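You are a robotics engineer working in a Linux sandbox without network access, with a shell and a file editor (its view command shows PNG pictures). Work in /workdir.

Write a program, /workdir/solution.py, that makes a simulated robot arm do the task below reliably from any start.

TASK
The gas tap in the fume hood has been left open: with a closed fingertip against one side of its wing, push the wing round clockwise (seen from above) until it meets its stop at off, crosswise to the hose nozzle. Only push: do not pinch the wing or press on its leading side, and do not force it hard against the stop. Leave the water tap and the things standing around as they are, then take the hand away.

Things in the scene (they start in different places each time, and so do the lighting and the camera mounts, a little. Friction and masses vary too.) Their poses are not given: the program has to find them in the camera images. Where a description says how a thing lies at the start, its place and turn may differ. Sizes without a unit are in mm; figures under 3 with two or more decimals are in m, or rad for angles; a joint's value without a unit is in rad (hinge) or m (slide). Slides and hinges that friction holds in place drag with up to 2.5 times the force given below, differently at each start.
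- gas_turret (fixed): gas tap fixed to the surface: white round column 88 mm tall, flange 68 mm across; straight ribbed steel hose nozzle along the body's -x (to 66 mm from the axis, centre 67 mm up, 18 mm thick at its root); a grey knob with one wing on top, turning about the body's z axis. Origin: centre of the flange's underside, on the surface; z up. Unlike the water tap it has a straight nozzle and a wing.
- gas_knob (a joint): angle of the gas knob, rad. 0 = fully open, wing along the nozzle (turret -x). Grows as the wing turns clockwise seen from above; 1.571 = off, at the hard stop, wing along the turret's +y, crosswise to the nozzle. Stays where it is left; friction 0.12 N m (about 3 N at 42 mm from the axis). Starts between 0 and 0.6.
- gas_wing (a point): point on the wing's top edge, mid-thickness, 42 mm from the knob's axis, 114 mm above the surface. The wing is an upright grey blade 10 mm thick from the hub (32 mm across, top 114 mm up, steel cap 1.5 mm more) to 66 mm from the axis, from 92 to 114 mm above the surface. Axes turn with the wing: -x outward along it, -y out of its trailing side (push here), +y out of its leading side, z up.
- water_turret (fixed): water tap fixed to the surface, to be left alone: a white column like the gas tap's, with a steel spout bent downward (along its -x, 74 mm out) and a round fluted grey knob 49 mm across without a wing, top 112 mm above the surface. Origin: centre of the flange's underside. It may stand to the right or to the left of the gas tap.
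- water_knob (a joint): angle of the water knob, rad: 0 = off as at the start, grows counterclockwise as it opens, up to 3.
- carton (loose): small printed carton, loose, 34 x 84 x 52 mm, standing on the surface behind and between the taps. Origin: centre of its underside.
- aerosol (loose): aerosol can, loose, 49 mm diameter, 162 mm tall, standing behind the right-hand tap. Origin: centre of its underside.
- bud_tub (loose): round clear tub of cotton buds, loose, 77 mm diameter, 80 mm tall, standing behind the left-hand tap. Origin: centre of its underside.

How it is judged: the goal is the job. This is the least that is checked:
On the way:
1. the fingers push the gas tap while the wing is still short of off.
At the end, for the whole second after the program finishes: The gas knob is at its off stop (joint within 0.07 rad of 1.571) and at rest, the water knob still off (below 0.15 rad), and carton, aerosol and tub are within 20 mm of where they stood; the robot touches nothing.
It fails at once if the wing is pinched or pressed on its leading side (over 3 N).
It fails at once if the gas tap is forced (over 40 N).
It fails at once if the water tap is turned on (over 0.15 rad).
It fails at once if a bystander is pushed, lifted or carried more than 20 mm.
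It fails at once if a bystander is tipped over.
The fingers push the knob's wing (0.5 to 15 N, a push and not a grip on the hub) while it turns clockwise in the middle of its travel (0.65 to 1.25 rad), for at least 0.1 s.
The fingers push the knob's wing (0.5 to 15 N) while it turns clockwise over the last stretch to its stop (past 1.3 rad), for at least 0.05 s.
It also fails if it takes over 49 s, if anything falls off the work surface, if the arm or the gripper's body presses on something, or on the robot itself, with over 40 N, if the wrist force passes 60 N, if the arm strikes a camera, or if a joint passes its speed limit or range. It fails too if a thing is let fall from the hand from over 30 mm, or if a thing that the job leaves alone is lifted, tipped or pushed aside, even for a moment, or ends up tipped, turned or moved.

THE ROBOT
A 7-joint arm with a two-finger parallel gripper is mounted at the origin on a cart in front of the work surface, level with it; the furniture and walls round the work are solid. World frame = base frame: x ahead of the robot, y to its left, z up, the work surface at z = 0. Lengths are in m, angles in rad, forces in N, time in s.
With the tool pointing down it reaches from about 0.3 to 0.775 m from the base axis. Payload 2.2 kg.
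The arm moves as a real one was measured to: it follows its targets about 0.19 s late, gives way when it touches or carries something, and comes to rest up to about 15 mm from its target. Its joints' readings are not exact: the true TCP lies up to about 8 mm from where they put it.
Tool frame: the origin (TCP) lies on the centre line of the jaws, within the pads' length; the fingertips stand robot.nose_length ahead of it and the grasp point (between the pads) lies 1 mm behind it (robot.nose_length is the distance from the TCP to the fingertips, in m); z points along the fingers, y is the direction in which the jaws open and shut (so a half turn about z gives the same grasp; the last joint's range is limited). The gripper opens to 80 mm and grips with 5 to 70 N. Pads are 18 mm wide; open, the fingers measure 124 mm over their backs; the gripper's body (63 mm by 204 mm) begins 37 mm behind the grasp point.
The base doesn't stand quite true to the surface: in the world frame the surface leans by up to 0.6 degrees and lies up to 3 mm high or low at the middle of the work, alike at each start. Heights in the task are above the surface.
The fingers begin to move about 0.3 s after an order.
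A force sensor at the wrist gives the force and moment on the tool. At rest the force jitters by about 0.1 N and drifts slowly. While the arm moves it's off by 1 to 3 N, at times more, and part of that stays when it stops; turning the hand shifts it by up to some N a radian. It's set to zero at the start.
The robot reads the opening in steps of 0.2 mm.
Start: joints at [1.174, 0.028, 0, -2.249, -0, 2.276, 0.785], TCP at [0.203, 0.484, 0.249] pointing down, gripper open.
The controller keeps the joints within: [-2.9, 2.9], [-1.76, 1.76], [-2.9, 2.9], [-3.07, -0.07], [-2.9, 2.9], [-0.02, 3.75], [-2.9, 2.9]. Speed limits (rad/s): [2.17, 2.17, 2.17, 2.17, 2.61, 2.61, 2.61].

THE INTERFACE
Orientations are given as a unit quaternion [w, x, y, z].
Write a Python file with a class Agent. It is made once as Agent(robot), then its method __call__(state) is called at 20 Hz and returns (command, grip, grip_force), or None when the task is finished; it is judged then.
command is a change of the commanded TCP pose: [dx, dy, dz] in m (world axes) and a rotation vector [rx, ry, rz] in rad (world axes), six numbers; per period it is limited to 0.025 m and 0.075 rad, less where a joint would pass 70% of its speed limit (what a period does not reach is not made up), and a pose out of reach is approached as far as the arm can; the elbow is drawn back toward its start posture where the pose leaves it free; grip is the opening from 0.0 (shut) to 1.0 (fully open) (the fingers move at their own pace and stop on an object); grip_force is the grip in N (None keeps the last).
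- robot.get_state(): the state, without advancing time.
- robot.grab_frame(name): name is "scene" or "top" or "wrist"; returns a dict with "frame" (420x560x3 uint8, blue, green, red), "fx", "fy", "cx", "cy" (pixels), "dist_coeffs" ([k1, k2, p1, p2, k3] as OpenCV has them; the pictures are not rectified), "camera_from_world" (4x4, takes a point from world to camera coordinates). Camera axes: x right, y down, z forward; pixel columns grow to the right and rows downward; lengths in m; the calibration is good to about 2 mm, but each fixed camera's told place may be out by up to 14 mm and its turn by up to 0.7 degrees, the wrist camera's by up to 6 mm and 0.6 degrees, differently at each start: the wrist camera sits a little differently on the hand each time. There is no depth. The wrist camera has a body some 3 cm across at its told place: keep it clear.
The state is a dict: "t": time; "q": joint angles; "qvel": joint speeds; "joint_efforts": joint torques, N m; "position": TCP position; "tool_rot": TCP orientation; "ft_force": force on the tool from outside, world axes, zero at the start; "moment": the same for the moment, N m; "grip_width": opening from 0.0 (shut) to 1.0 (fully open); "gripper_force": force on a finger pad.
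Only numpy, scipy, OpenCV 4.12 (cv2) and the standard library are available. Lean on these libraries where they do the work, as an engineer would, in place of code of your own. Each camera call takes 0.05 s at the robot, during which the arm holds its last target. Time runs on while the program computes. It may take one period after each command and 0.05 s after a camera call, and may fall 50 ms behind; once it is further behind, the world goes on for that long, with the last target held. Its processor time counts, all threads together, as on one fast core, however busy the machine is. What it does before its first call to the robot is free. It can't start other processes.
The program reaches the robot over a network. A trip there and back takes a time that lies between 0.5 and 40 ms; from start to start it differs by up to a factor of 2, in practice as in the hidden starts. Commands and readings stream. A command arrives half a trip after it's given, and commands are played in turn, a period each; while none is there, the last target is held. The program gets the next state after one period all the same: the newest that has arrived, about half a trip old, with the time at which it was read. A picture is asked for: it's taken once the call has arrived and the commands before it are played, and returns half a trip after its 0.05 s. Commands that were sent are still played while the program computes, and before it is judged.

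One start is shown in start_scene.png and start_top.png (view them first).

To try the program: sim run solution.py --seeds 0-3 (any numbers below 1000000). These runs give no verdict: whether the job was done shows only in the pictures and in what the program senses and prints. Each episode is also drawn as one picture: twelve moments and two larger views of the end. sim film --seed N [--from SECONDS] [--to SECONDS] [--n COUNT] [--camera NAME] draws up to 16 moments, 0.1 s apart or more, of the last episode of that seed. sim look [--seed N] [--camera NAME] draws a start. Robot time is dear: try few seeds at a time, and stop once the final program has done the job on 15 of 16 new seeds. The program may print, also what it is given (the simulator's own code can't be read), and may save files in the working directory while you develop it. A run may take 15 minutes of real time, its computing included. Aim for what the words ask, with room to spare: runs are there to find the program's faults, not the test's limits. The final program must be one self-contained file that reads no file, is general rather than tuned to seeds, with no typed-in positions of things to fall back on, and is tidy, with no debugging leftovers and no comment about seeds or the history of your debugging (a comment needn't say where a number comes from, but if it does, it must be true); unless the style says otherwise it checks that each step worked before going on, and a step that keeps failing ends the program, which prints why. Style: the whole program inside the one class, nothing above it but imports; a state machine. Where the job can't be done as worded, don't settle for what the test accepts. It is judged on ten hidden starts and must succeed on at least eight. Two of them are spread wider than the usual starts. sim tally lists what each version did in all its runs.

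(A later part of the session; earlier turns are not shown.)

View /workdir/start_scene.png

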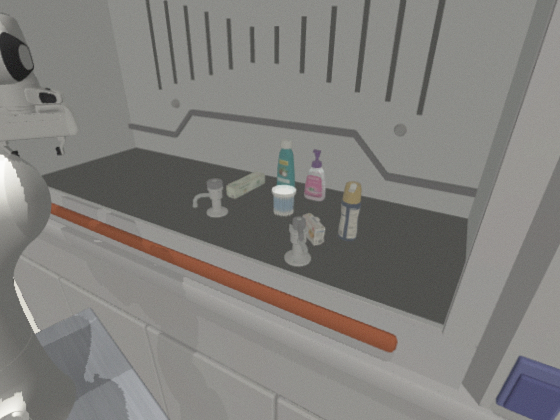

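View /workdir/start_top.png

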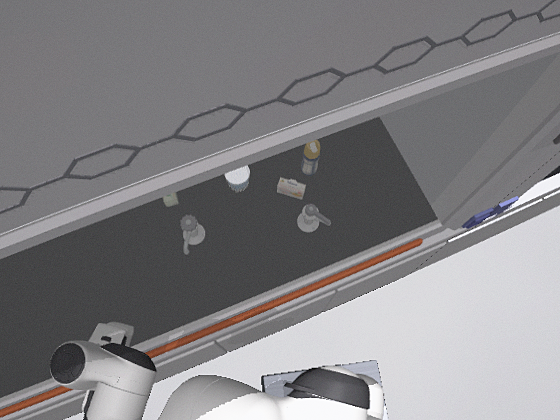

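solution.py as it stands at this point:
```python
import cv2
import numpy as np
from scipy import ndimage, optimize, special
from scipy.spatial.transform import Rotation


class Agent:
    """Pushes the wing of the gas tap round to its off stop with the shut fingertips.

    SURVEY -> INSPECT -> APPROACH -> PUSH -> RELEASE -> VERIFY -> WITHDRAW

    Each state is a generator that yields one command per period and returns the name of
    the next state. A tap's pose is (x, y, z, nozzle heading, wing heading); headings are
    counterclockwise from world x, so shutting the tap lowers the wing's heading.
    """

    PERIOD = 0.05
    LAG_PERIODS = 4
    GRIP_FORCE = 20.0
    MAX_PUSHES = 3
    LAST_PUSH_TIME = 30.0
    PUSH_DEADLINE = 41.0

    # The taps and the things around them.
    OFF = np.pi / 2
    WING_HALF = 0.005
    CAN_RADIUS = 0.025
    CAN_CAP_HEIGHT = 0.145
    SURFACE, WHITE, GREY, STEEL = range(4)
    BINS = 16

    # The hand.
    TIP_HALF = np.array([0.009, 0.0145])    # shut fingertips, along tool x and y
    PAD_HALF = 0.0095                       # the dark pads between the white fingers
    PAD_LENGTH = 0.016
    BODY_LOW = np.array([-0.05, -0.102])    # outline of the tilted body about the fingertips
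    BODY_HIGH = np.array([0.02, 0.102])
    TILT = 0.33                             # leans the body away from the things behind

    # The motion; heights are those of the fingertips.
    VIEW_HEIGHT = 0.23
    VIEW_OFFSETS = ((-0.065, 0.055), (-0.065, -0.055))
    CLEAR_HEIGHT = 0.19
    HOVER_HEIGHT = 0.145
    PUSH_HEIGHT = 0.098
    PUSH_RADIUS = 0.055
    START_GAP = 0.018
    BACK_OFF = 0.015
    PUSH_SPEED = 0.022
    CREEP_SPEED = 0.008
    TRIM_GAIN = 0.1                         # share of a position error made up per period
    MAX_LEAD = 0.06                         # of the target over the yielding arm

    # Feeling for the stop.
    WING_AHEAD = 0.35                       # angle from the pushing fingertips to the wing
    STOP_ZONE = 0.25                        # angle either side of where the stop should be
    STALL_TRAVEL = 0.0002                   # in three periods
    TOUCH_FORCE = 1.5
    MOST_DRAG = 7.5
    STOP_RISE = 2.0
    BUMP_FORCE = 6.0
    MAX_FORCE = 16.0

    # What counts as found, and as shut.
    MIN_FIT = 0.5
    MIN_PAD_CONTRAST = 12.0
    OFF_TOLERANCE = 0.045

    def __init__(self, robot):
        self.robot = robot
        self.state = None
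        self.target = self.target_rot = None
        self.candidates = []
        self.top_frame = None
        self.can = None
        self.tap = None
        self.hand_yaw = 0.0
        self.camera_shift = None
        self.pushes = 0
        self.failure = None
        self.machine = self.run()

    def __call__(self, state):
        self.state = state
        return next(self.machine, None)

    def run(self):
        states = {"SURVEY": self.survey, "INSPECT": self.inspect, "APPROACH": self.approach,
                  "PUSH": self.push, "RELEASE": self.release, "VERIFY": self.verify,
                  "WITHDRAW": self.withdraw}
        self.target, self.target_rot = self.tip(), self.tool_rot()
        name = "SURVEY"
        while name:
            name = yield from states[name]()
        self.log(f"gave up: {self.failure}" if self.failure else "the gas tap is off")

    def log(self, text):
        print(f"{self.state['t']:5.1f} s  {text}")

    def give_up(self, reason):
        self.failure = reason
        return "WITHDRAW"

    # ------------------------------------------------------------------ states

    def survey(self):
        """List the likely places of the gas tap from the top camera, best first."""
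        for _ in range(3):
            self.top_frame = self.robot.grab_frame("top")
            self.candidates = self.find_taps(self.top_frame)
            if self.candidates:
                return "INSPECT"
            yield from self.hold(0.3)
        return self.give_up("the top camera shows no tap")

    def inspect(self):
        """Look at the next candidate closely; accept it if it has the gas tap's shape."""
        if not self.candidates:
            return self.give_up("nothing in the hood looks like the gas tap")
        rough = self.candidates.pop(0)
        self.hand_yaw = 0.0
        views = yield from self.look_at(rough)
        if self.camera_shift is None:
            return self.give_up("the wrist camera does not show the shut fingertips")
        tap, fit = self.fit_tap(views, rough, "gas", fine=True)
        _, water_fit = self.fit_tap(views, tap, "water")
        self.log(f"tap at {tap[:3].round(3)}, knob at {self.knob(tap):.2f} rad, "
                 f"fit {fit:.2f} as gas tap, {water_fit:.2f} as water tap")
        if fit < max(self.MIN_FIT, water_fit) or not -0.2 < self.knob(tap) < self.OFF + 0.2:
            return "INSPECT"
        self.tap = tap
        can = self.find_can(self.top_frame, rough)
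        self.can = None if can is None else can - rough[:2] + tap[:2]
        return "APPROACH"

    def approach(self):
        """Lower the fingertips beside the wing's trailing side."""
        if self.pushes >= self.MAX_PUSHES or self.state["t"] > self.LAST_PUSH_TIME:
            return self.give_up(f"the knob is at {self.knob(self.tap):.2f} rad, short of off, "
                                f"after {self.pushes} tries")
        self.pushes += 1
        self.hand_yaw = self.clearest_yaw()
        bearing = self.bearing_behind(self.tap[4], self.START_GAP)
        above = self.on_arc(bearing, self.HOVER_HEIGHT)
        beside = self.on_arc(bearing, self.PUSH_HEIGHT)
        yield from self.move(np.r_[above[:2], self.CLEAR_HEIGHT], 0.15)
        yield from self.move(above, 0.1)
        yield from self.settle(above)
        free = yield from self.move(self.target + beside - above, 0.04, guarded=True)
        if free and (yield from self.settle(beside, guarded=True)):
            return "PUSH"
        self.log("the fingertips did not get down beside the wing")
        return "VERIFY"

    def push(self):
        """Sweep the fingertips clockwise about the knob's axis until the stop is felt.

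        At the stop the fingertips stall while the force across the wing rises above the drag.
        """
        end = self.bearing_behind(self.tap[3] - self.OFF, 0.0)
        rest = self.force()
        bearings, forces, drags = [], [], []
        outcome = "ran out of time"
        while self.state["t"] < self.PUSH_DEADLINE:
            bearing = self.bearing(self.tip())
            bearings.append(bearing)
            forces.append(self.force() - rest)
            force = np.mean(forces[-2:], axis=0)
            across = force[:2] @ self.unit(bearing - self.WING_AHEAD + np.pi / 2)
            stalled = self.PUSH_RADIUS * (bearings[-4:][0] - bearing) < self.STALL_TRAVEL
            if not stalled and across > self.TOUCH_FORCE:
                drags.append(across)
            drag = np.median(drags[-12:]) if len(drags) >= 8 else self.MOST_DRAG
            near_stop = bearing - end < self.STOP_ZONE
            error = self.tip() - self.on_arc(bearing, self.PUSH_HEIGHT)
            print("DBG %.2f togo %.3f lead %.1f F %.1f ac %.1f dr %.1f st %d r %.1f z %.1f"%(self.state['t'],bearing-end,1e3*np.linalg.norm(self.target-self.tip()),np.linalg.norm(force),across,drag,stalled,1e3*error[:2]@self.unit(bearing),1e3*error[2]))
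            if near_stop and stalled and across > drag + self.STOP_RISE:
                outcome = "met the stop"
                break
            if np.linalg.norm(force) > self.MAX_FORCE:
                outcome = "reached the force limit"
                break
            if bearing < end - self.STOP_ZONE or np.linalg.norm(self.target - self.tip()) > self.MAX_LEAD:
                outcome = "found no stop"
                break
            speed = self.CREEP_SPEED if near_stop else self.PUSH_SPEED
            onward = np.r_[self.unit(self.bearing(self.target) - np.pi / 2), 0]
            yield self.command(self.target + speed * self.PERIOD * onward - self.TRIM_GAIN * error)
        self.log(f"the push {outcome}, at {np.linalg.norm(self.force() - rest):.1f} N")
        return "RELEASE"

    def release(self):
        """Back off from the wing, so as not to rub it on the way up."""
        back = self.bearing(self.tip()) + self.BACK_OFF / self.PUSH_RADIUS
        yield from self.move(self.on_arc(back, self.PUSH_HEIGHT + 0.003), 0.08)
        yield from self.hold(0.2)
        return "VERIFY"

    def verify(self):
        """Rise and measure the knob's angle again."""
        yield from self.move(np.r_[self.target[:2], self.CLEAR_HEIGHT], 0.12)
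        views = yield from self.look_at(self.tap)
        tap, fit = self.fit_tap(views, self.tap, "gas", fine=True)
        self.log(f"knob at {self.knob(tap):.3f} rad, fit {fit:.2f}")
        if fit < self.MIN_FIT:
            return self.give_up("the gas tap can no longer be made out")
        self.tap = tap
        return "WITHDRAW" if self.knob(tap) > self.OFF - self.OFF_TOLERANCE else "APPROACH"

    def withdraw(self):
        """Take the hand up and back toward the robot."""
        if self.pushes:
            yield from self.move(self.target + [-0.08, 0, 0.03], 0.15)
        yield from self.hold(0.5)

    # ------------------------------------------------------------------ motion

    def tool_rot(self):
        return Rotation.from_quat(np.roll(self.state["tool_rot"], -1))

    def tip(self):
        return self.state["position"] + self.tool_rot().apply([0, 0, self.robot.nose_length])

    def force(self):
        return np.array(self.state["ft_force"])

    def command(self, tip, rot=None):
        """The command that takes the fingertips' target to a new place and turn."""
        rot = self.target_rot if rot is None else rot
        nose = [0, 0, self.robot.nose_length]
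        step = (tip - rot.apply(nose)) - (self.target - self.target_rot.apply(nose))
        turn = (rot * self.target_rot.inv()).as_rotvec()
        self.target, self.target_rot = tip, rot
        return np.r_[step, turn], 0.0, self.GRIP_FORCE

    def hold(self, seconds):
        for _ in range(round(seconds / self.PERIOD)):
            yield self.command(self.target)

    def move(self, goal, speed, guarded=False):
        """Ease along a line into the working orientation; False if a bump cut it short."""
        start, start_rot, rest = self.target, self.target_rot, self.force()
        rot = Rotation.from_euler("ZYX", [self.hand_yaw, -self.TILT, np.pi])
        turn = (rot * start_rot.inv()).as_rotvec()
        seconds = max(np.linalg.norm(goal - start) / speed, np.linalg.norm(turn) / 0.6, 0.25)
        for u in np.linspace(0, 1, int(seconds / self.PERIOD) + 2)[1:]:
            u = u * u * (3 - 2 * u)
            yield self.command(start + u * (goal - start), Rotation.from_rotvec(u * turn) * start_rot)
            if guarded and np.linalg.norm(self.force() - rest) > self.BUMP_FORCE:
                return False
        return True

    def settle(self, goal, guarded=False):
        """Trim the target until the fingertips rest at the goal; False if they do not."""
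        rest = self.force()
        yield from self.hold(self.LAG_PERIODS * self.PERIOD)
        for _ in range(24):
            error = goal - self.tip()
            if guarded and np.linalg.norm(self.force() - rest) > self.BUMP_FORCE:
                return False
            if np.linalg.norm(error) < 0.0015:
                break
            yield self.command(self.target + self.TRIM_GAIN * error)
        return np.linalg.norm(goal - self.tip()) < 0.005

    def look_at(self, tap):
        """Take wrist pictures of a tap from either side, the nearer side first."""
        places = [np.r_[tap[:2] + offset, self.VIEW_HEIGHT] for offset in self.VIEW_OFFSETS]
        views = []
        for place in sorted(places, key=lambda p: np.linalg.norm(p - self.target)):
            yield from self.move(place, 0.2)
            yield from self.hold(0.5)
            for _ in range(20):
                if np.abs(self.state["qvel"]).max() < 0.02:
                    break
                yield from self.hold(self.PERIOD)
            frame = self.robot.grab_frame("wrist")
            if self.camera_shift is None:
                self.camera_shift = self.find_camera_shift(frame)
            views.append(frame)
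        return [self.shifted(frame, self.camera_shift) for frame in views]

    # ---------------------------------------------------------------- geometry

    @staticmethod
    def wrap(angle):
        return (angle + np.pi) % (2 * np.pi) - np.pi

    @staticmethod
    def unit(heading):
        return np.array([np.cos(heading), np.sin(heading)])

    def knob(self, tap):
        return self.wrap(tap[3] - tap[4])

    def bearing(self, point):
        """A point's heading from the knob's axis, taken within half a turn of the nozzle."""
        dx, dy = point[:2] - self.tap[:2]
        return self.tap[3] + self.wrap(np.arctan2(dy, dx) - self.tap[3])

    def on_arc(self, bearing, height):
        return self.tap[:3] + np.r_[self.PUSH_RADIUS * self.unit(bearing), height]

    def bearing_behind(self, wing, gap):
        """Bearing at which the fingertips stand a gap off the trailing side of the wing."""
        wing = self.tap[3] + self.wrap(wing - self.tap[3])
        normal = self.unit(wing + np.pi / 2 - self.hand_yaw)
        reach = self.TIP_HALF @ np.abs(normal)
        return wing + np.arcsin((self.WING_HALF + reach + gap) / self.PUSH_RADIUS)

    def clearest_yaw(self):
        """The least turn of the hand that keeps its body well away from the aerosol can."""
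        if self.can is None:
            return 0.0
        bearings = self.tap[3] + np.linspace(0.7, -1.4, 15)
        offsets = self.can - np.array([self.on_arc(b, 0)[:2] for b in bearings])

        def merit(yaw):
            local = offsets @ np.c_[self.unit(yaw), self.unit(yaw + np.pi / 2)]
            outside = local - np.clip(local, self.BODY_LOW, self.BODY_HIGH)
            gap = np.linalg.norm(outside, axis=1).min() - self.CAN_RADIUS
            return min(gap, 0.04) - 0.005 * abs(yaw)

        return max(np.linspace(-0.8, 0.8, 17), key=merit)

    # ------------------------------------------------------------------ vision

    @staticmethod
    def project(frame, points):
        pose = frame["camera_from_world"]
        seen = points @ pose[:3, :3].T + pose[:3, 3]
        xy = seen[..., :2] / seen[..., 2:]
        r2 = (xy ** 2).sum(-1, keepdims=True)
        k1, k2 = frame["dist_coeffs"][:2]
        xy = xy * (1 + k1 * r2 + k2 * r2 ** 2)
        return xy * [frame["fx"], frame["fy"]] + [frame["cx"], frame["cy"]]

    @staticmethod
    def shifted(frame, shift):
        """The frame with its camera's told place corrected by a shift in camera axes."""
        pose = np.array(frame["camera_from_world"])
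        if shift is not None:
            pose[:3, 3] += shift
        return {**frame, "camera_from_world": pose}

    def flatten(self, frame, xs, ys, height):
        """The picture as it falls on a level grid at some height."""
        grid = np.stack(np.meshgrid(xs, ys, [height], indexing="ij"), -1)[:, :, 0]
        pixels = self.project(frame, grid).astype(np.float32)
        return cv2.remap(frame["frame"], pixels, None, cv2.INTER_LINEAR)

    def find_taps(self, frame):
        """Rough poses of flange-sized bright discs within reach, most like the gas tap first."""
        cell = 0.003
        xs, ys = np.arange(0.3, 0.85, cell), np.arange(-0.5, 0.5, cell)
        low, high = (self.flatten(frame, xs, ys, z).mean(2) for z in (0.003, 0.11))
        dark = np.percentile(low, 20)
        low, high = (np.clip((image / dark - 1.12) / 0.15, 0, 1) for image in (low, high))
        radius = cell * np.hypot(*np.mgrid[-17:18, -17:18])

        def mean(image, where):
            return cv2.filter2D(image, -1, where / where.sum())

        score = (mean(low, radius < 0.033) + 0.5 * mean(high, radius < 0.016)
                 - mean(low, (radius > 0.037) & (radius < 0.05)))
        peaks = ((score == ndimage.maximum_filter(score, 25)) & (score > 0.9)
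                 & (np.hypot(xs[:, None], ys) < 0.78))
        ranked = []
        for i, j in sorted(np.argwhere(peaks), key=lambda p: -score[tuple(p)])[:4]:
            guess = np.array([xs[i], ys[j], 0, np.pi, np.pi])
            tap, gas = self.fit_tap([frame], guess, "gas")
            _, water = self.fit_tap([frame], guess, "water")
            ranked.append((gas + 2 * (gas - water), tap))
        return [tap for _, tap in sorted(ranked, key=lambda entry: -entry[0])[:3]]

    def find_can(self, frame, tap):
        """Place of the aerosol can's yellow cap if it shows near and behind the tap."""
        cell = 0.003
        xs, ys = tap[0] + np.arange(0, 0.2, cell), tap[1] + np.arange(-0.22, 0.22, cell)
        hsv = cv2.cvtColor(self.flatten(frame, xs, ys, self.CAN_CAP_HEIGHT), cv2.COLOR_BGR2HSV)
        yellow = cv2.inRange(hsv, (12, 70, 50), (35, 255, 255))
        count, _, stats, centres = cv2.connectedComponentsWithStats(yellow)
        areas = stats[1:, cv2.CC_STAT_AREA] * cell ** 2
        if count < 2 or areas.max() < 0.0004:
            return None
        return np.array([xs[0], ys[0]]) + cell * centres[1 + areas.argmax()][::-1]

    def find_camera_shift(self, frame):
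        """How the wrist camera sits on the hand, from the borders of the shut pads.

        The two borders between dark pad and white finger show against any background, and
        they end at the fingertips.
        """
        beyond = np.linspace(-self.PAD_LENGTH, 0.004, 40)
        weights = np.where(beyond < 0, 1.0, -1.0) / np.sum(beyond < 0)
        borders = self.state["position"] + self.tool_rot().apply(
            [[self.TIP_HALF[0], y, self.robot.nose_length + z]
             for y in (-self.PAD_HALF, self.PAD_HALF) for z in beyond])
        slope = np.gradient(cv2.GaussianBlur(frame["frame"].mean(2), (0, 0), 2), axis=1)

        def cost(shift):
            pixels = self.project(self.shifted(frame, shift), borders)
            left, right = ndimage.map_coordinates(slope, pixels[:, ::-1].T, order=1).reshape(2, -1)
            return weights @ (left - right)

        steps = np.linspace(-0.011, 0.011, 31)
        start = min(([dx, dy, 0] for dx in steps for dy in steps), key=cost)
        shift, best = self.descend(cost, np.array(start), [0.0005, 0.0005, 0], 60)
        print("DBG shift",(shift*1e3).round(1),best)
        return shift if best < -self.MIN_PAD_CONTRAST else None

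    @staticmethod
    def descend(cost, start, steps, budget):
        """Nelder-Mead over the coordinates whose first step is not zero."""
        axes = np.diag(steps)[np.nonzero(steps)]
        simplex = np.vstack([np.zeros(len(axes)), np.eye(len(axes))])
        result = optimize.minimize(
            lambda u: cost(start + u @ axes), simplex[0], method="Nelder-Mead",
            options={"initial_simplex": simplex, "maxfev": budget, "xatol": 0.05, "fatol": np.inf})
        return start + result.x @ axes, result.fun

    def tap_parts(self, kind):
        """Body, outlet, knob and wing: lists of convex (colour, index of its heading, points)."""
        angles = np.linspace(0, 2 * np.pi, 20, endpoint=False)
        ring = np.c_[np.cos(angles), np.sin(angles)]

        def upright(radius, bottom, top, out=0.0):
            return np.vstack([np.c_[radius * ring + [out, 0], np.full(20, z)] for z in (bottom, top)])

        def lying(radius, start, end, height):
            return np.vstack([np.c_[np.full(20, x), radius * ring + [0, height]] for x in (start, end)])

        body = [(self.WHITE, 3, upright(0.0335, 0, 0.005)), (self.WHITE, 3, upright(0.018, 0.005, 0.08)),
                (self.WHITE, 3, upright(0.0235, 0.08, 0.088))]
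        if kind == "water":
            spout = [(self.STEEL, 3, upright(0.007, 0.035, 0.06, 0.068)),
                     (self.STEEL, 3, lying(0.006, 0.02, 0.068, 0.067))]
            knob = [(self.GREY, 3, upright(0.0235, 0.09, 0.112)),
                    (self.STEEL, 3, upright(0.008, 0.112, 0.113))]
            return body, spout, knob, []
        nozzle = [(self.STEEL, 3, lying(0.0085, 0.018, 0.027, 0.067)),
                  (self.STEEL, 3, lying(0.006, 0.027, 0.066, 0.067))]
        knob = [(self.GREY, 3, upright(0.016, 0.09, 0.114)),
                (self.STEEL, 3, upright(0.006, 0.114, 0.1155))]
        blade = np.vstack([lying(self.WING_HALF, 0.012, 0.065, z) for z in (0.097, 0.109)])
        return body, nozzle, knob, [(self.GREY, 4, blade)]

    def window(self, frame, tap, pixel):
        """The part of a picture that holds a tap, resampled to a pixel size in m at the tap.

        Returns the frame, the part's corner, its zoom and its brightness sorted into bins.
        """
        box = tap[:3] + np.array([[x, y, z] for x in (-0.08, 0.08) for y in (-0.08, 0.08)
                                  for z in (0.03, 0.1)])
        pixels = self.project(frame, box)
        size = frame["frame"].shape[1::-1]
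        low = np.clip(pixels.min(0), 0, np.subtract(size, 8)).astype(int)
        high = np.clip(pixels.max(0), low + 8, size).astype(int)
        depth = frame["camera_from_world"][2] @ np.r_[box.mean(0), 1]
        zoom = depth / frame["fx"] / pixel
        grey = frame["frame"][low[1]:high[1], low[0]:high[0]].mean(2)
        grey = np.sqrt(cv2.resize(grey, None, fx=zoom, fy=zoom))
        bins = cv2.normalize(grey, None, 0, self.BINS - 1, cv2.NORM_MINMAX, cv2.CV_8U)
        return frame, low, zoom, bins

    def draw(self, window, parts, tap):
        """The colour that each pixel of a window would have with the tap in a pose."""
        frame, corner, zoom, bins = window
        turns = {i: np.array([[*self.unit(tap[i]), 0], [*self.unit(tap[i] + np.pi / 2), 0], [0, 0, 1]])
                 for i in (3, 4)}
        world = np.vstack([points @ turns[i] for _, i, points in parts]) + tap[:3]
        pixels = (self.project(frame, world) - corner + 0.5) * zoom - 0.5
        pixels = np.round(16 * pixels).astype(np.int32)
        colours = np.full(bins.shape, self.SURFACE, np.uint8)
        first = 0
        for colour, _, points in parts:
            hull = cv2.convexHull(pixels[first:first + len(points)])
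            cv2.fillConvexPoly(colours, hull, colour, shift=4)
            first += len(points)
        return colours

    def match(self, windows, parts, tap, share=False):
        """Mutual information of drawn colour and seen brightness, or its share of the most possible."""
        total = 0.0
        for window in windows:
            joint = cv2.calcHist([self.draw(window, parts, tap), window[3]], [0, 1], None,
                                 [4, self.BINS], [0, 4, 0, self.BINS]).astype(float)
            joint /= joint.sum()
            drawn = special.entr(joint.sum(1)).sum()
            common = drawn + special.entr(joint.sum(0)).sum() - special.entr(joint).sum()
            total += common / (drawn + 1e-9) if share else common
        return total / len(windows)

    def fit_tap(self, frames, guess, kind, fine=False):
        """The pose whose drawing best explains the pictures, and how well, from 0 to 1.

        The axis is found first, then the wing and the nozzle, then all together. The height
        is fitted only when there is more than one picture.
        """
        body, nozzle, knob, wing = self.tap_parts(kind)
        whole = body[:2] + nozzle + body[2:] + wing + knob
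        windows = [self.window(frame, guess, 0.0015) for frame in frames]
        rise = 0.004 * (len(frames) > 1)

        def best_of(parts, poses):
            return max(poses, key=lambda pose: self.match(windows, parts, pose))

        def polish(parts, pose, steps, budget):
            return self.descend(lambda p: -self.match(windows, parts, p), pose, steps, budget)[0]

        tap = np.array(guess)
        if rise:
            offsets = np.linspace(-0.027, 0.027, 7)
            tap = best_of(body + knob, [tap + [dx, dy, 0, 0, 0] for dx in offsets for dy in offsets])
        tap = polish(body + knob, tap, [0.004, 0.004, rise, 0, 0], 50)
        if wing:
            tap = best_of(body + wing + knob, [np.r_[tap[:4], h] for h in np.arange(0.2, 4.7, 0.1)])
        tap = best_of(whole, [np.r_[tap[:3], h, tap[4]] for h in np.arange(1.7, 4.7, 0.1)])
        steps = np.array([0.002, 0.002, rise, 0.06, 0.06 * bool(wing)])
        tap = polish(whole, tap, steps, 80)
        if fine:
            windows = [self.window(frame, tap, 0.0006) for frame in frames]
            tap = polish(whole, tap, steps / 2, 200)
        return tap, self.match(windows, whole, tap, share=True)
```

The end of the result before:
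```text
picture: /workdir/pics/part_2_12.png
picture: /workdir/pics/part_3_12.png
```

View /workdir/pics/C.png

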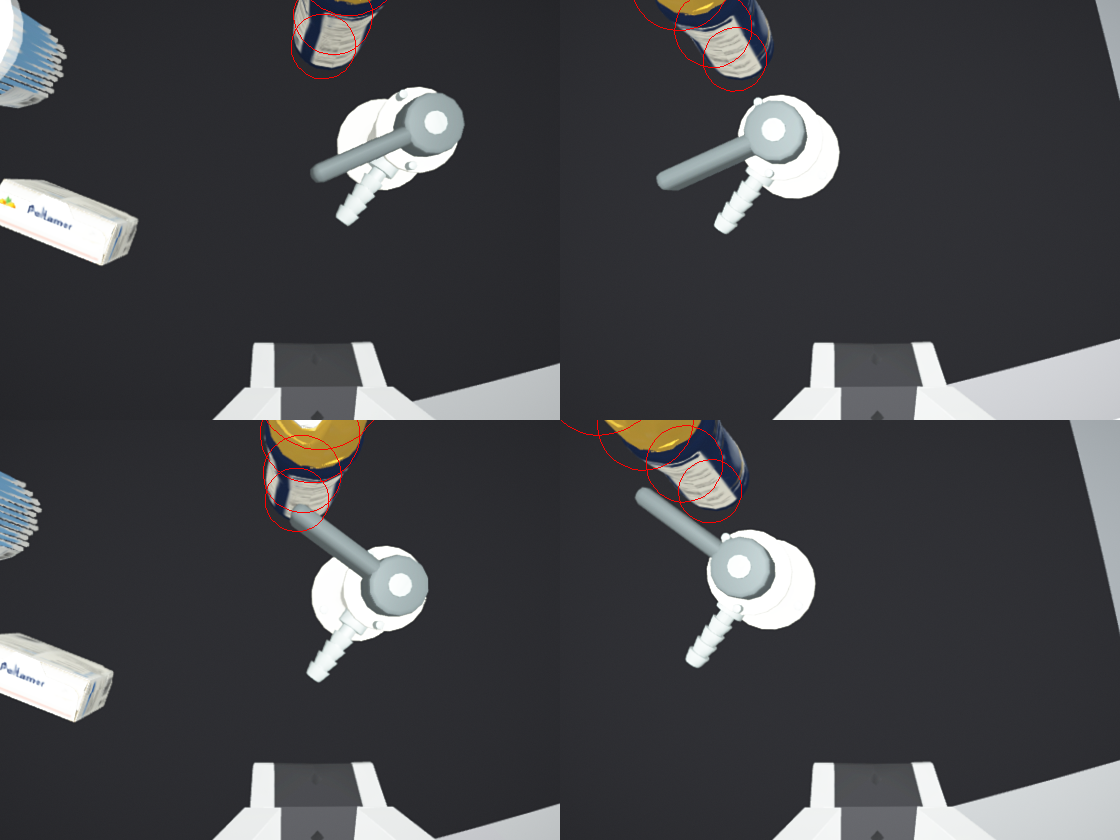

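```bash
cd /workdir; python3 - <<'E'
s=open('solution.py').read()
s=''.join(l for l in s.splitlines(True) if 'DBG' not in l)
s=s.replace('''        self.hand_yaw = 0.0
        views = yield from self.look_at(rough)''','''        views = yield from self.look_at(rough)''')
s=s.replace('''        views = []
        for place''','''        self.hand_yaw = 0.0
        views = []
        for place''')
s=s.replace('MIN_FIT = 0.5','MIN_FIT = 0.45')
s=s.replace('''        The axis is found first, then the wing and the nozzle, then all together. The height
        is fitted only when there is more than one picture.''','''        The axis is found first, then the wing and the nozzle (which faces the hood's open
        front), then all together. The height is fitted only when there is more than one picture.''')
open('solution.py','w').write(s)
open('fault.py','w').write(s+'''
Agent.clearest_yaw=lambda self: 0.5 if self.pushes==1 else -0.4
_p=Agent.push
def p(self):
    g=_p(self)
    if self.pushes>1: return (yield from g)
    end=self.bearing_behind(self.tap[3]-self.OFF,0)
    for c in g:
        if self.bearing(self.tip())-end<0.25: return "RELEASE"
        yield c
    return "RELEASE"
Agent.push=p
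_f=Agent.find_taps
def f(self,fr):
    c=_f(self,fr); return [c[1],c[0]]
Agent.find_taps=f
''')
E
sim run fault.py --seeds 3,8; cat solution.py
```

```text
seed 3: ran (39.99 s, 0.33 s of it while the program computed)
  peaks (forces smoothed over 0.04 s; joint_speed as a share of its limit): {'wrist_N': 10.66, 'joint_speed': 0.7}
  printed:
      6.0 s  tap at [0.595 0.14  0.015], knob at 0.08 rad, fit 0.56 as gas tap, 0.69 as water tap
     10.2 s  tap at [ 0.539 -0.04   0.004], knob at 0.07 rad, fit 0.81 as gas tap, 0.61 as water tap
     24.8 s  knob at 1.427 rad, fit 0.75
     31.7 s  the push met the stop, at 10.0 N
     37.5 s  knob at 1.584 rad, fit 0.76
     38.7 s  the gas tap is off
seed 8: ran (37.7 s, 0.29 s of it while the program computed)
  peaks (forces smoothed over 0.04 s; joint_speed as a share of its limit): {'wrist_N': 6.81, 'joint_speed': 0.7}
  printed:
      5.7 s  tap at [0.741 0.16  0.041], knob at -0.17 rad, fit 0.44 as gas tap, 0.55 as water tap
      8.8 s  tap at [0.537 0.258 0.004], knob at 0.29 rad, fit 0.79 as gas tap, 0.63 as water tap
     23.0 s  knob at 1.415 rad, fit 0.73
     29.6 s  the push met the stop, at 7.2 N
     35.2 s  knob at 1.555 rad, fit 0.74
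     36.4 s  the gas tap is off
seed 3 drawn, picture: /workdir/pics/film_34_3.png
seed 8 drawn, picture: /workdir/pics/film_34_8.png
2 run
import cv2
import numpy as np
from scipy import ndimage, optimize, special
from scipy.spatial.transform import Rotation


class Agent:
    """Pushes the wing of the gas tap round to its off stop with the shut fingertips.

    SURVEY -> INSPECT -> APPROACH -> PUSH -> RELEASE -> VERIFY -> WITHDRAW

    Each state is a generator that yields one command per period and returns the name of
    the next state. A tap's pose is (x, y, z, nozzle heading, wing heading); headings are
    counterclockwise from world x, so shutting the tap lowers the wing's heading.
    """

    PERIOD = 0.05
    LAG_PERIODS = 4
    GRIP_FORCE = 20.0
    MAX_PUSHES = 3
    LAST_PUSH_TIME = 30.0
    PUSH_DEADLINE = 41.0

    # The taps and the things around them.
    OFF = np.pi / 2
    WING_HALF = 0.005
    CAN_RADIUS = 0.025
    CAN_CAP_HEIGHT = 0.145
    SURFACE, WHITE, GREY, STEEL = range(4)
    BINS = 16

    # The hand.
    TIP_HALF = np.array([0.009, 0.0145])    # shut fingertips, along tool x and y
    PAD_HALF = 0.0095                       # the dark pads between the white fingers
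    PAD_LENGTH = 0.016
    BODY_LOW = np.array([-0.05, -0.102])    # outline of the tilted body about the fingertips
    BODY_HIGH = np.array([0.02, 0.102])
    TILT = 0.33                             # leans the body away from the things behind

    # The motion; heights are those of the fingertips.
    VIEW_HEIGHT = 0.23
    VIEW_OFFSETS = ((-0.065, 0.055), (-0.065, -0.055))
    CLEAR_HEIGHT = 0.19
    HOVER_HEIGHT = 0.145
    PUSH_HEIGHT = 0.098
    PUSH_RADIUS = 0.055
    START_GAP = 0.018
    BACK_OFF = 0.015
    PUSH_SPEED = 0.022
    CREEP_SPEED = 0.008
    TRIM_GAIN = 0.1                         # share of a position error made up per period
    MAX_LEAD = 0.06                         # of the target over the yielding arm

    # Feeling for the stop.
    WING_AHEAD = 0.35                       # angle from the pushing fingertips to the wing
    STOP_ZONE = 0.25                        # angle either side of where the stop should be
    STALL_TRAVEL = 0.0002                   # in three periods
    TOUCH_FORCE = 1.5
    MOST_DRAG = 7.5
    STOP_RISE = 2.0
    BUMP_FORCE = 6.0
    MAX_FORCE = 16.0

    # What counts as found, and as shut.
    MIN_FIT = 0.45
    MIN_PAD_CONTRAST = 12.0
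    OFF_TOLERANCE = 0.045

    def __init__(self, robot):
        self.robot = robot
        self.state = None
        self.target = self.target_rot = None
        self.candidates = []
        self.top_frame = None
        self.can = None
        self.tap = None
        self.hand_yaw = 0.0
        self.camera_shift = None
        self.pushes = 0
        self.failure = None
        self.machine = self.run()

    def __call__(self, state):
        self.state = state
        return next(self.machine, None)

    def run(self):
        states = {"SURVEY": self.survey, "INSPECT": self.inspect, "APPROACH": self.approach,
                  "PUSH": self.push, "RELEASE": self.release, "VERIFY": self.verify,
                  "WITHDRAW": self.withdraw}
        self.target, self.target_rot = self.tip(), self.tool_rot()
        name = "SURVEY"
        while name:
            name = yield from states[name]()
        self.log(f"gave up: {self.failure}" if self.failure else "the gas tap is off")

    def log(self, text):
        print(f"{self.state['t']:5.1f} s  {text}")

    def give_up(self, reason):
        self.failure = reason
        return "WITHDRAW"

    # ------------------------------------------------------------------ states

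    def survey(self):
        """List the likely places of the gas tap from the top camera, best first."""
        for _ in range(3):
            self.top_frame = self.robot.grab_frame("top")
            self.candidates = self.find_taps(self.top_frame)
            if self.candidates:
                return "INSPECT"
            yield from self.hold(0.3)
        return self.give_up("the top camera shows no tap")

    def inspect(self):
        """Look at the next candidate closely; accept it if it has the gas tap's shape."""
        if not self.candidates:
            return self.give_up("nothing in the hood looks like the gas tap")
        rough = self.candidates.pop(0)
        views = yield from self.look_at(rough)
        if self.camera_shift is None:
            return self.give_up("the wrist camera does not show the shut fingertips")
        tap, fit = self.fit_tap(views, rough, "gas", fine=True)
        _, water_fit = self.fit_tap(views, tap, "water")
        self.log(f"tap at {tap[:3].round(3)}, knob at {self.knob(tap):.2f} rad, "
                 f"fit {fit:.2f} as gas tap, {water_fit:.2f} as water tap")
        if fit < max(self.MIN_FIT, water_fit) or not -0.2 < self.knob(tap) < self.OFF + 0.2:
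            return "INSPECT"
        self.tap = tap
        can = self.find_can(self.top_frame, rough)
        self.can = None if can is None else can - rough[:2] + tap[:2]
        return "APPROACH"

    def approach(self):
        """Lower the fingertips beside the wing's trailing side."""
        if self.pushes >= self.MAX_PUSHES or self.state["t"] > self.LAST_PUSH_TIME:
            return self.give_up(f"the knob is at {self.knob(self.tap):.2f} rad, short of off, "
                                f"after {self.pushes} tries")
        self.pushes += 1
        self.hand_yaw = self.clearest_yaw()
        bearing = self.bearing_behind(self.tap[4], self.START_GAP)
        above = self.on_arc(bearing, self.HOVER_HEIGHT)
        beside = self.on_arc(bearing, self.PUSH_HEIGHT)
        yield from self.move(np.r_[above[:2], self.CLEAR_HEIGHT], 0.15)
        yield from self.move(above, 0.1)
        yield from self.settle(above)
        free = yield from self.move(self.target + beside - above, 0.04, guarded=True)
        if free and (yield from self.settle(beside, guarded=True)):
            return "PUSH"
        self.log("the fingertips did not get down beside the wing")
        return "VERIFY"

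    def push(self):
        """Sweep the fingertips clockwise about the knob's axis until the stop is felt.

        At the stop the fingertips stall while the force across the wing rises above the drag.
        """
        end = self.bearing_behind(self.tap[3] - self.OFF, 0.0)
        rest = self.force()
        bearings, forces, drags = [], [], []
        outcome = "ran out of time"
        while self.state["t"] < self.PUSH_DEADLINE:
            bearing = self.bearing(self.tip())
            bearings.append(bearing)
            forces.append(self.force() - rest)
            force = np.mean(forces[-2:], axis=0)
            across = force[:2] @ self.unit(bearing - self.WING_AHEAD + np.pi / 2)
            stalled = self.PUSH_RADIUS * (bearings[-4:][0] - bearing) < self.STALL_TRAVEL
            if not stalled and across > self.TOUCH_FORCE:
                drags.append(across)
            drag = np.median(drags[-12:]) if len(drags) >= 8 else self.MOST_DRAG
            near_stop = bearing - end < self.STOP_ZONE
            error = self.tip() - self.on_arc(bearing, self.PUSH_HEIGHT)
            if near_stop and stalled and across > drag + self.STOP_RISE:
                outcome = "met the stop"
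                break
            if np.linalg.norm(force) > self.MAX_FORCE:
                outcome = "reached the force limit"
                break
            if bearing < end - self.STOP_ZONE or np.linalg.norm(self.target - self.tip()) > self.MAX_LEAD:
                outcome = "found no stop"
                break
            speed = self.CREEP_SPEED if near_stop else self.PUSH_SPEED
            onward = np.r_[self.unit(self.bearing(self.target) - np.pi / 2), 0]
            yield self.command(self.target + speed * self.PERIOD * onward - self.TRIM_GAIN * error)
        self.log(f"the push {outcome}, at {np.linalg.norm(self.force() - rest):.1f} N")
        return "RELEASE"

    def release(self):
        """Back off from the wing, so as not to rub it on the way up."""
        back = self.bearing(self.tip()) + self.BACK_OFF / self.PUSH_RADIUS
        yield from self.move(self.on_arc(back, self.PUSH_HEIGHT + 0.003), 0.08)
        yield from self.hold(0.2)
        return "VERIFY"

    def verify(self):
        """Rise and measure the knob's angle again."""
        yield from self.move(np.r_[self.target[:2], self.CLEAR_HEIGHT], 0.12)
        views = yield from self.look_at(self.tap)
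        tap, fit = self.fit_tap(views, self.tap, "gas", fine=True)
        self.log(f"knob at {self.knob(tap):.3f} rad, fit {fit:.2f}")
        if fit < self.MIN_FIT:
            return self.give_up("the gas tap can no longer be made out")
        self.tap = tap
        return "WITHDRAW" if self.knob(tap) > self.OFF - self.OFF_TOLERANCE else "APPROACH"

    def withdraw(self):
        """Take the hand up and back toward the robot."""
        if self.pushes:
            yield from self.move(self.target + [-0.08, 0, 0.03], 0.15)
        yield from self.hold(0.5)

    # ------------------------------------------------------------------ motion

    def tool_rot(self):
        return Rotation.from_quat(np.roll(self.state["tool_rot"], -1))

    def tip(self):
        return self.state["position"] + self.tool_rot().apply([0, 0, self.robot.nose_length])

    def force(self):
        return np.array(self.state["ft_force"])

    def command(self, tip, rot=None):
        """The command that takes the fingertips' target to a new place and turn."""
        rot = self.target_rot if rot is None else rot
        nose = [0, 0, self.robot.nose_length]
        step = (tip - rot.apply(nose)) - (self.target - self.target_rot.apply(nose))
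        turn = (rot * self.target_rot.inv()).as_rotvec()
        self.target, self.target_rot = tip, rot
        return np.r_[step, turn], 0.0, self.GRIP_FORCE

    def hold(self, seconds):
        for _ in range(round(seconds / self.PERIOD)):
            yield self.command(self.target)

    def move(self, goal, speed, guarded=False):
        """Ease along a line into the working orientation; False if a bump cut it short."""
        start, start_rot, rest = self.target, self.target_rot, self.force()
        rot = Rotation.from_euler("ZYX", [self.hand_yaw, -self.TILT, np.pi])
        turn = (rot * start_rot.inv()).as_rotvec()
        seconds = max(np.linalg.norm(goal - start) / speed, np.linalg.norm(turn) / 0.6, 0.25)
        for u in np.linspace(0, 1, int(seconds / self.PERIOD) + 2)[1:]:
            u = u * u * (3 - 2 * u)
            yield self.command(start + u * (goal - start), Rotation.from_rotvec(u * turn) * start_rot)
            if guarded and np.linalg.norm(self.force() - rest) > self.BUMP_FORCE:
                return False
        return True

    def settle(self, goal, guarded=False):
        """Trim the target until the fingertips rest at the goal; False if they do not."""
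        rest = self.force()
        yield from self.hold(self.LAG_PERIODS * self.PERIOD)
        for _ in range(24):
            error = goal - self.tip()
            if guarded and np.linalg.norm(self.force() - rest) > self.BUMP_FORCE:
                return False
            if np.linalg.norm(error) < 0.0015:
                break
            yield self.command(self.target + self.TRIM_GAIN * error)
        return np.linalg.norm(goal - self.tip()) < 0.005

    def look_at(self, tap):
        """Take wrist pictures of a tap from either side, the nearer side first."""
        places = [np.r_[tap[:2] + offset, self.VIEW_HEIGHT] for offset in self.VIEW_OFFSETS]
        self.hand_yaw = 0.0
        views = []
        for place in sorted(places, key=lambda p: np.linalg.norm(p - self.target)):
            yield from self.move(place, 0.2)
            yield from self.hold(0.5)
            for _ in range(20):
                if np.abs(self.state["qvel"]).max() < 0.02:
                    break
                yield from self.hold(self.PERIOD)
            frame = self.robot.grab_frame("wrist")
            if self.camera_shift is None:
                self.camera_shift = self.find_camera_shift(frame)
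            views.append(frame)
        return [self.shifted(frame, self.camera_shift) for frame in views]

    # ---------------------------------------------------------------- geometry

    @staticmethod
    def wrap(angle):
        return (angle + np.pi) % (2 * np.pi) - np.pi

    @staticmethod
    def unit(heading):
        return np.array([np.cos(heading), np.sin(heading)])

    def knob(self, tap):
        return self.wrap(tap[3] - tap[4])

    def bearing(self, point):
        """A point's heading from the knob's axis, taken within half a turn of the nozzle."""
        dx, dy = point[:2] - self.tap[:2]
        return self.tap[3] + self.wrap(np.arctan2(dy, dx) - self.tap[3])

    def on_arc(self, bearing, height):
        return self.tap[:3] + np.r_[self.PUSH_RADIUS * self.unit(bearing), height]

    def bearing_behind(self, wing, gap):
        """Bearing at which the fingertips stand a gap off the trailing side of the wing."""
        wing = self.tap[3] + self.wrap(wing - self.tap[3])
        normal = self.unit(wing + np.pi / 2 - self.hand_yaw)
        reach = self.TIP_HALF @ np.abs(normal)
        return wing + np.arcsin((self.WING_HALF + reach + gap) / self.PUSH_RADIUS)

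    def clearest_yaw(self):
        """The least turn of the hand that keeps its body well away from the aerosol can."""
        if self.can is None:
            return 0.0
        bearings = self.tap[3] + np.linspace(0.7, -1.4, 15)
        offsets = self.can - np.array([self.on_arc(b, 0)[:2] for b in bearings])

        def merit(yaw):
            local = offsets @ np.c_[self.unit(yaw), self.unit(yaw + np.pi / 2)]
            outside = local - np.clip(local, self.BODY_LOW, self.BODY_HIGH)
            gap = np.linalg.norm(outside, axis=1).min() - self.CAN_RADIUS
            return min(gap, 0.04) - 0.005 * abs(yaw)

        return max(np.linspace(-0.8, 0.8, 17), key=merit)

    # ------------------------------------------------------------------ vision

    @staticmethod
    def project(frame, points):
        pose = frame["camera_from_world"]
        seen = points @ pose[:3, :3].T + pose[:3, 3]
        xy = seen[..., :2] / seen[..., 2:]
        r2 = (xy ** 2).sum(-1, keepdims=True)
        k1, k2 = frame["dist_coeffs"][:2]
        xy = xy * (1 + k1 * r2 + k2 * r2 ** 2)
        return xy * [frame["fx"], frame["fy"]] + [frame["cx"], frame["cy"]]

    @staticmethod
    def shifted(frame, shift):
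        """The frame with its camera's told place corrected by a shift in camera axes."""
        pose = np.array(frame["camera_from_world"])
        if shift is not None:
            pose[:3, 3] += shift
        return {**frame, "camera_from_world": pose}

    def flatten(self, frame, xs, ys, height):
        """The picture as it falls on a level grid at some height."""
        grid = np.stack(np.meshgrid(xs, ys, [height], indexing="ij"), -1)[:, :, 0]
        pixels = self.project(frame, grid).astype(np.float32)
        return cv2.remap(frame["frame"], pixels, None, cv2.INTER_LINEAR)

    def find_taps(self, frame):
        """Rough poses of flange-sized bright discs within reach, most like the gas tap first."""
        cell = 0.003
        xs, ys = np.arange(0.3, 0.85, cell), np.arange(-0.5, 0.5, cell)
        low, high = (self.flatten(frame, xs, ys, z).mean(2) for z in (0.003, 0.11))
        dark = np.percentile(low, 20)
        low, high = (np.clip((image / dark - 1.12) / 0.15, 0, 1) for image in (low, high))
        radius = cell * np.hypot(*np.mgrid[-17:18, -17:18])

        def mean(image, where):
            return cv2.filter2D(image, -1, where / where.sum())

        score = (mean(low, radius < 0.033) + 0.5 * mean(high, radius < 0.016)
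                 - mean(low, (radius > 0.037) & (radius < 0.05)))
        peaks = ((score == ndimage.maximum_filter(score, 25)) & (score > 0.9)
                 & (np.hypot(xs[:, None], ys) < 0.78))
        ranked = []
        for i, j in sorted(np.argwhere(peaks), key=lambda p: -score[tuple(p)])[:4]:
            guess = np.array([xs[i], ys[j], 0, np.pi, np.pi])
            tap, gas = self.fit_tap([frame], guess, "gas")
            _, water = self.fit_tap([frame], guess, "water")
            ranked.append((gas + 2 * (gas - water), tap))
        return [tap for _, tap in sorted(ranked, key=lambda entry: -entry[0])[:3]]

    def find_can(self, frame, tap):
        """Place of the aerosol can's yellow cap if it shows near and behind the tap."""
        cell = 0.003
        xs, ys = tap[0] + np.arange(0, 0.2, cell), tap[1] + np.arange(-0.22, 0.22, cell)
        hsv = cv2.cvtColor(self.flatten(frame, xs, ys, self.CAN_CAP_HEIGHT), cv2.COLOR_BGR2HSV)
        yellow = cv2.inRange(hsv, (12, 70, 50), (35, 255, 255))
        count, _, stats, centres = cv2.connectedComponentsWithStats(yellow)
        areas = stats[1:, cv2.CC_STAT_AREA] * cell ** 2
        if count < 2 or areas.max() < 0.0004:
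            return None
        return np.array([xs[0], ys[0]]) + cell * centres[1 + areas.argmax()][::-1]

    def find_camera_shift(self, frame):
        """How the wrist camera sits on the hand, from the borders of the shut pads.

        The two borders between dark pad and white finger show against any background, and
        they end at the fingertips.
        """
        beyond = np.linspace(-self.PAD_LENGTH, 0.004, 40)
        weights = np.where(beyond < 0, 1.0, -1.0) / np.sum(beyond < 0)
        borders = self.state["position"] + self.tool_rot().apply(
            [[self.TIP_HALF[0], y, self.robot.nose_length + z]
             for y in (-self.PAD_HALF, self.PAD_HALF) for z in beyond])
        slope = np.gradient(cv2.GaussianBlur(frame["frame"].mean(2), (0, 0), 2), axis=1)

        def cost(shift):
            pixels = self.project(self.shifted(frame, shift), borders)
            left, right = ndimage.map_coordinates(slope, pixels[:, ::-1].T, order=1).reshape(2, -1)
            return weights @ (left - right)

        steps = np.linspace(-0.011, 0.011, 31)
        start = min(([dx, dy, 0] for dx in steps for dy in steps), key=cost)
        shift, best = self.descend(cost, np.array(start), [0.0005, 0.0005, 0], 60)
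        return shift if best < -self.MIN_PAD_CONTRAST else None

    @staticmethod
    def descend(cost, start, steps, budget):
        """Nelder-Mead over the coordinates whose first step is not zero."""
        axes = np.diag(steps)[np.nonzero(steps)]
        simplex = np.vstack([np.zeros(len(axes)), np.eye(len(axes))])
        result = optimize.minimize(
            lambda u: cost(start + u @ axes), simplex[0], method="Nelder-Mead",
            options={"initial_simplex": simplex, "maxfev": budget, "xatol": 0.05, "fatol": np.inf})
        return start + result.x @ axes, result.fun

    def tap_parts(self, kind):
        """Body, outlet, knob and wing: lists of convex (colour, index of its heading, points)."""
        angles = np.linspace(0, 2 * np.pi, 20, endpoint=False)
        ring = np.c_[np.cos(angles), np.sin(angles)]

        def upright(radius, bottom, top, out=0.0):
            return np.vstack([np.c_[radius * ring + [out, 0], np.full(20, z)] for z in (bottom, top)])

        def lying(radius, start, end, height):
            return np.vstack([np.c_[np.full(20, x), radius * ring + [0, height]] for x in (start, end)])

        body = [(self.WHITE, 3, upright(0.0335, 0, 0.005)), (self.WHITE, 3, upright(0.018, 0.005, 0.08)),
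                (self.WHITE, 3, upright(0.0235, 0.08, 0.088))]
        if kind == "water":
            spout = [(self.STEEL, 3, upright(0.007, 0.035, 0.06, 0.068)),
                     (self.STEEL, 3, lying(0.006, 0.02, 0.068, 0.067))]
            knob = [(self.GREY, 3, upright(0.0235, 0.09, 0.112)),
                    (self.STEEL, 3, upright(0.008, 0.112, 0.113))]
            return body, spout, knob, []
        nozzle = [(self.STEEL, 3, lying(0.0085, 0.018, 0.027, 0.067)),
                  (self.STEEL, 3, lying(0.006, 0.027, 0.066, 0.067))]
        knob = [(self.GREY, 3, upright(0.016, 0.09, 0.114)),
                (self.STEEL, 3, upright(0.006, 0.114, 0.1155))]
        blade = np.vstack([lying(self.WING_HALF, 0.012, 0.065, z) for z in (0.097, 0.109)])
        return body, nozzle, knob, [(self.GREY, 4, blade)]

    def window(self, frame, tap, pixel):
        """The part of a picture that holds a tap, resampled to a pixel size in m at the tap.

        Returns the frame, the part's corner, its zoom and its brightness sorted into bins.
        """
        box = tap[:3] + np.array([[x, y, z] for x in (-0.08, 0.08) for y in (-0.08, 0.08)
                                  for z in (0.03, 0.1)])
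        pixels = self.project(frame, box)
        size = frame["frame"].shape[1::-1]
        low = np.clip(pixels.min(0), 0, np.subtract(size, 8)).astype(int)
        high = np.clip(pixels.max(0), low + 8, size).astype(int)
        depth = frame["camera_from_world"][2] @ np.r_[box.mean(0), 1]
        zoom = depth / frame["fx"] / pixel
        grey = frame["frame"][low[1]:high[1], low[0]:high[0]].mean(2)
        grey = np.sqrt(cv2.resize(grey, None, fx=zoom, fy=zoom))
        bins = cv2.normalize(grey, None, 0, self.BINS - 1, cv2.NORM_MINMAX, cv2.CV_8U)
        return frame, low, zoom, bins

    def draw(self, window, parts, tap):
        """The colour that each pixel of a window would have with the tap in a pose."""
        frame, corner, zoom, bins = window
        turns = {i: np.array([[*self.unit(tap[i]), 0], [*self.unit(tap[i] + np.pi / 2), 0], [0, 0, 1]])
                 for i in (3, 4)}
        world = np.vstack([points @ turns[i] for _, i, points in parts]) + tap[:3]
        pixels = (self.project(frame, world) - corner + 0.5) * zoom - 0.5
        pixels = np.round(16 * pixels).astype(np.int32)
        colours = np.full(bins.shape, self.SURFACE, np.uint8)
        first = 0
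        for colour, _, points in parts:
            hull = cv2.convexHull(pixels[first:first + len(points)])
            cv2.fillConvexPoly(colours, hull, colour, shift=4)
            first += len(points)
        return colours

    def match(self, windows, parts, tap, share=False):
        """Mutual information of drawn colour and seen brightness, or its share of the most possible."""
        total = 0.0
        for window in windows:
            joint = cv2.calcHist([self.draw(window, parts, tap), window[3]], [0, 1], None,
                                 [4, self.BINS], [0, 4, 0, self.BINS]).astype(float)
            joint /= joint.sum()
            drawn = special.entr(joint.sum(1)).sum()
            common = drawn + special.entr(joint.sum(0)).sum() - special.entr(joint).sum()
            total += common / (drawn + 1e-9) if share else common
        return total / len(windows)

    def fit_tap(self, frames, guess, kind, fine=False):
        """The pose whose drawing best explains the pictures, and how well, from 0 to 1.

        The axis is found first, then the wing and the nozzle (which faces the hood's open
        front), then all together. The height is fitted only when there is more than one picture.
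        """
        body, nozzle, knob, wing = self.tap_parts(kind)
        whole = body[:2] + nozzle + body[2:] + wing + knob
        windows = [self.window(frame, guess, 0.0015) for frame in frames]
        rise = 0.004 * (len(frames) > 1)

        def best_of(parts, poses):
            return max(poses, key=lambda pose: self.match(windows, parts, pose))

        def polish(parts, pose, steps, budget):
            return self.descend(lambda p: -self.match(windows, parts, p), pose, steps, budget)[0]

        tap = np.array(guess)
        if rise:
            offsets = np.linspace(-0.027, 0.027, 7)
            tap = best_of(body + knob, [tap + [dx, dy, 0, 0, 0] for dx in offsets for dy in offsets])
        tap = polish(body + knob, tap, [0.004, 0.004, rise, 0, 0], 50)
        if wing:
            tap = best_of(body + wing + knob, [np.r_[tap[:4], h] for h in np.arange(0.2, 4.7, 0.1)])
        tap = best_of(whole, [np.r_[tap[:3], h, tap[4]] for h in np.arange(1.7, 4.7, 0.1)])
        steps = np.array([0.002, 0.002, rise, 0.06, 0.06 * bool(wing)])
        tap = polish(whole, tap, steps, 80)
        if fine:
            windows = [self.window(frame, tap, 0.0006) for frame in frames]
            tap = polish(whole, tap, steps / 2, 200)
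        return tap, self.match(windows, whole, tap, share=True)
```

```bash
cd /workdir; cat >> fault.py <<'E'
_c=Agent.__call__
def c(self,st):
    r=_c(self,st)
    if np.abs(st['qvel']).max()>1.0: print(round(st['t'],2),st['q'].round(2),st['qvel'].round(2),None if r is None else r[0].round(3))
    return r
Agent.__call__=c
E
sim run fault.py --seeds 8
```

```text
seed 8: ran (37.7 s, 0.29 s of it while the program computed)
  peaks (forces smoothed over 0.04 s; joint_speed as a share of its limit): {'wrist_N': 6.81, 'joint_speed': 0.7}
  printed:
      5.7 s  tap at [0.741 0.16  0.041], knob at -0.17 rad, fit 0.44 as gas tap, 0.55 as water tap
      8.8 s  tap at [0.537 0.258 0.004], knob at 0.29 rad, fit 0.79 as gas tap, 0.63 as water tap
    9.42 [ 0.51  0.04  0.05 -2.39 -0.35  2.69  1.54] [-0.12  0.03 -0.17 -0.16  0.39  0.36 -1.23] [ 0.003 -0.008 -0.003  0.     0.     0.043]
    9.47 [ 0.51  0.04  0.04 -2.4  -0.33  2.7   1.47] [-0.18  0.05 -0.15 -0.2   0.54  0.42 -1.47] [ 0.003 -0.007 -0.003 -0.     0.     0.042]
    9.52 [ 0.5   0.04  0.03 -2.41 -0.3   2.73  1.4 ] [-0.24  0.07 -0.13 -0.21  0.65  0.44 -1.63] [ 0.003 -0.007 -0.003  0.     0.     0.039]
    9.57 [ 0.48  0.05  0.03 -2.42 -0.27  2.75  1.31] [-0.28  0.08 -0.09 -0.2   0.75  0.43 -1.73] [ 0.003 -0.006 -0.003 -0.     0.     0.034]
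    9.62 [ 0.47  0.05  0.02 -2.43 -0.23  2.77  1.22] [-0.3   0.09 -0.05 -0.18  0.82  0.39 -1.79] [ 0.002 -0.005 -0.002  0.    -0.     0.029]
    9.67 [ 0.45  0.06  0.02 -2.43 -0.18  2.79  1.13] [-0.31  0.1  -0.01 -0.15  0.88  0.35 -1.82] [ 0.002 -0.004 -0.002  0.     0.     0.022]
    9.72 [ 0.44  0.06  0.02 -2.44 -0.14  2.8   1.04] [-0.29  0.1  -0.   -0.12  0.91  0.29 -1.8 ] [ 0.001 -0.003 -0.001  0.     0.     0.014]
    9.77 [ 0.42  0.06  0.02 -2.45 -0.09  2.82  0.95] [-0.26  0.1  -0.   -0.09  0.89  0.23 -1.71] [ 0.    -0.001 -0.     0.    -0.     0.005]
    9.82 [ 0.41  0.07  0.02 -2.45 -0.05  2.83  0.87] [-0.23  0.09 -0.   -0.06  0.8   0.17 -1.52] [ 0.     0.    -0.001  0.     0.     0.   ]
    9.87 [ 0.4   0.07  0.02 -2.45 -0.01  2.83  0.8 ] [-0.19  0.08 -0.   -0.04  0.65  0.12 -1.24] [ 0.     0.    -0.004  0.     0.     0.   ]
    19.92 [ 0.59  0.13 -0.06 -2.39 -0.09  2.86  0.99] [ 0.17 -0.06 -0.13 -0.   -0.63 -0.14  1.19] [-0.001  0.003  0.004  0.     0.    -0.044]
    19.97 [ 0.6   0.13 -0.06 -2.39 -0.13  2.85  1.05] [ 0.22 -0.08 -0.14  0.02 -0.67 -0.2   1.34] [-0.001  0.003  0.003 -0.    -0.    -0.043]
    20.02 [ 0.61  0.12 -0.07 -2.39 -0.16  2.84  1.12] [ 0.25 -0.09 -0.13  0.05 -0.68 -0.28  1.44] [-0.001  0.003  0.003 -0.     0.    -0.042]
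    20.07 [ 0.62  0.12 -0.08 -2.39 -0.19  2.82  1.19] [ 0.26 -0.11 -0.11  0.09 -0.66 -0.35  1.49] [-0.001  0.003  0.003  0.    -0.    -0.039]
    20.12 [ 0.64  0.11 -0.08 -2.38 -0.23  2.8   1.27] [ 0.26 -0.12 -0.09  0.13 -0.61 -0.41  1.48] [-0.001  0.002  0.003 -0.     0.    -0.034]
    20.17 [ 0.65  0.11 -0.09 -2.38 -0.25  2.78  1.34] [ 0.24 -0.12 -0.06  0.15 -0.54 -0.45  1.42] [-0.001  0.002  0.002  0.    -0.    -0.029]
    20.22 [ 0.66  0.1  -0.09 -2.37 -0.28  2.76  1.41] [ 0.22 -0.12 -0.03  0.17 -0.47 -0.46  1.33] [-0.001  0.002  0.002  0.     0.    -0.022]
    20.27 [ 0.67  0.09 -0.09 -2.36 -0.3   2.74  1.47] [ 0.19 -0.11 -0.01  0.17 -0.39 -0.46  1.21] [-0.     0.001  0.001 -0.    -0.    -0.014]
    20.32 [ 0.68  0.09 -0.09 -2.35 -0.32  2.71  1.53] [ 0.16 -0.09  0.    0.17 -0.32 -0.43  1.06] [-0.     0.     0.     0.    -0.    -0.005]
     23.0 s  knob at 1.415 rad, fit 0.73
    23.45 [ 0.51 -0.06 -0.06 -2.49 -0.39  2.69  1.66] [ 0.    0.18  0.21  0.11 -0.35 -0.    1.12] [ 0.001  0.007 -0.004 -0.     0.    -0.041]
    23.5 [ 0.51 -0.04 -0.05 -2.49 -0.41  2.68  1.72] [ 0.    0.27  0.24  0.19 -0.39 -0.07  1.26] [ 0.001  0.007 -0.004  0.    -0.    -0.037]
    23.55 [ 0.51 -0.03 -0.04 -2.47 -0.43  2.68  1.78] [ 0.01  0.34  0.25  0.27 -0.38 -0.15  1.32] [ 0.001  0.006 -0.003  0.    -0.    -0.032]
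    23.6 [ 0.51 -0.01 -0.03 -2.46 -0.45  2.67  1.85] [ 0.05  0.4   0.22  0.34 -0.34 -0.22  1.31] [ 0.001  0.004 -0.003 -0.    -0.    -0.025]
    23.65 [ 0.52  0.01 -0.02 -2.44 -0.46  2.66  1.91] [ 0.11  0.44  0.16  0.39 -0.29 -0.25  1.25] [ 0.001  0.003 -0.002 -0.     0.    -0.016]
    23.7 [ 0.52  0.03 -0.01 -2.42 -0.48  2.64  1.97] [ 0.15  0.45  0.11  0.41 -0.23 -0.26  1.13] [ 0.     0.001 -0.001 -0.    -0.    -0.006]
     29.6 s  the push met the stop, at 7.2 N
     35.2 s  knob at 1.555 rad, fit 0.74
     36.4 s  the gas tap is off
seed 8 drawn, picture: /workdir/pics/film_35_8.png
1 run
```

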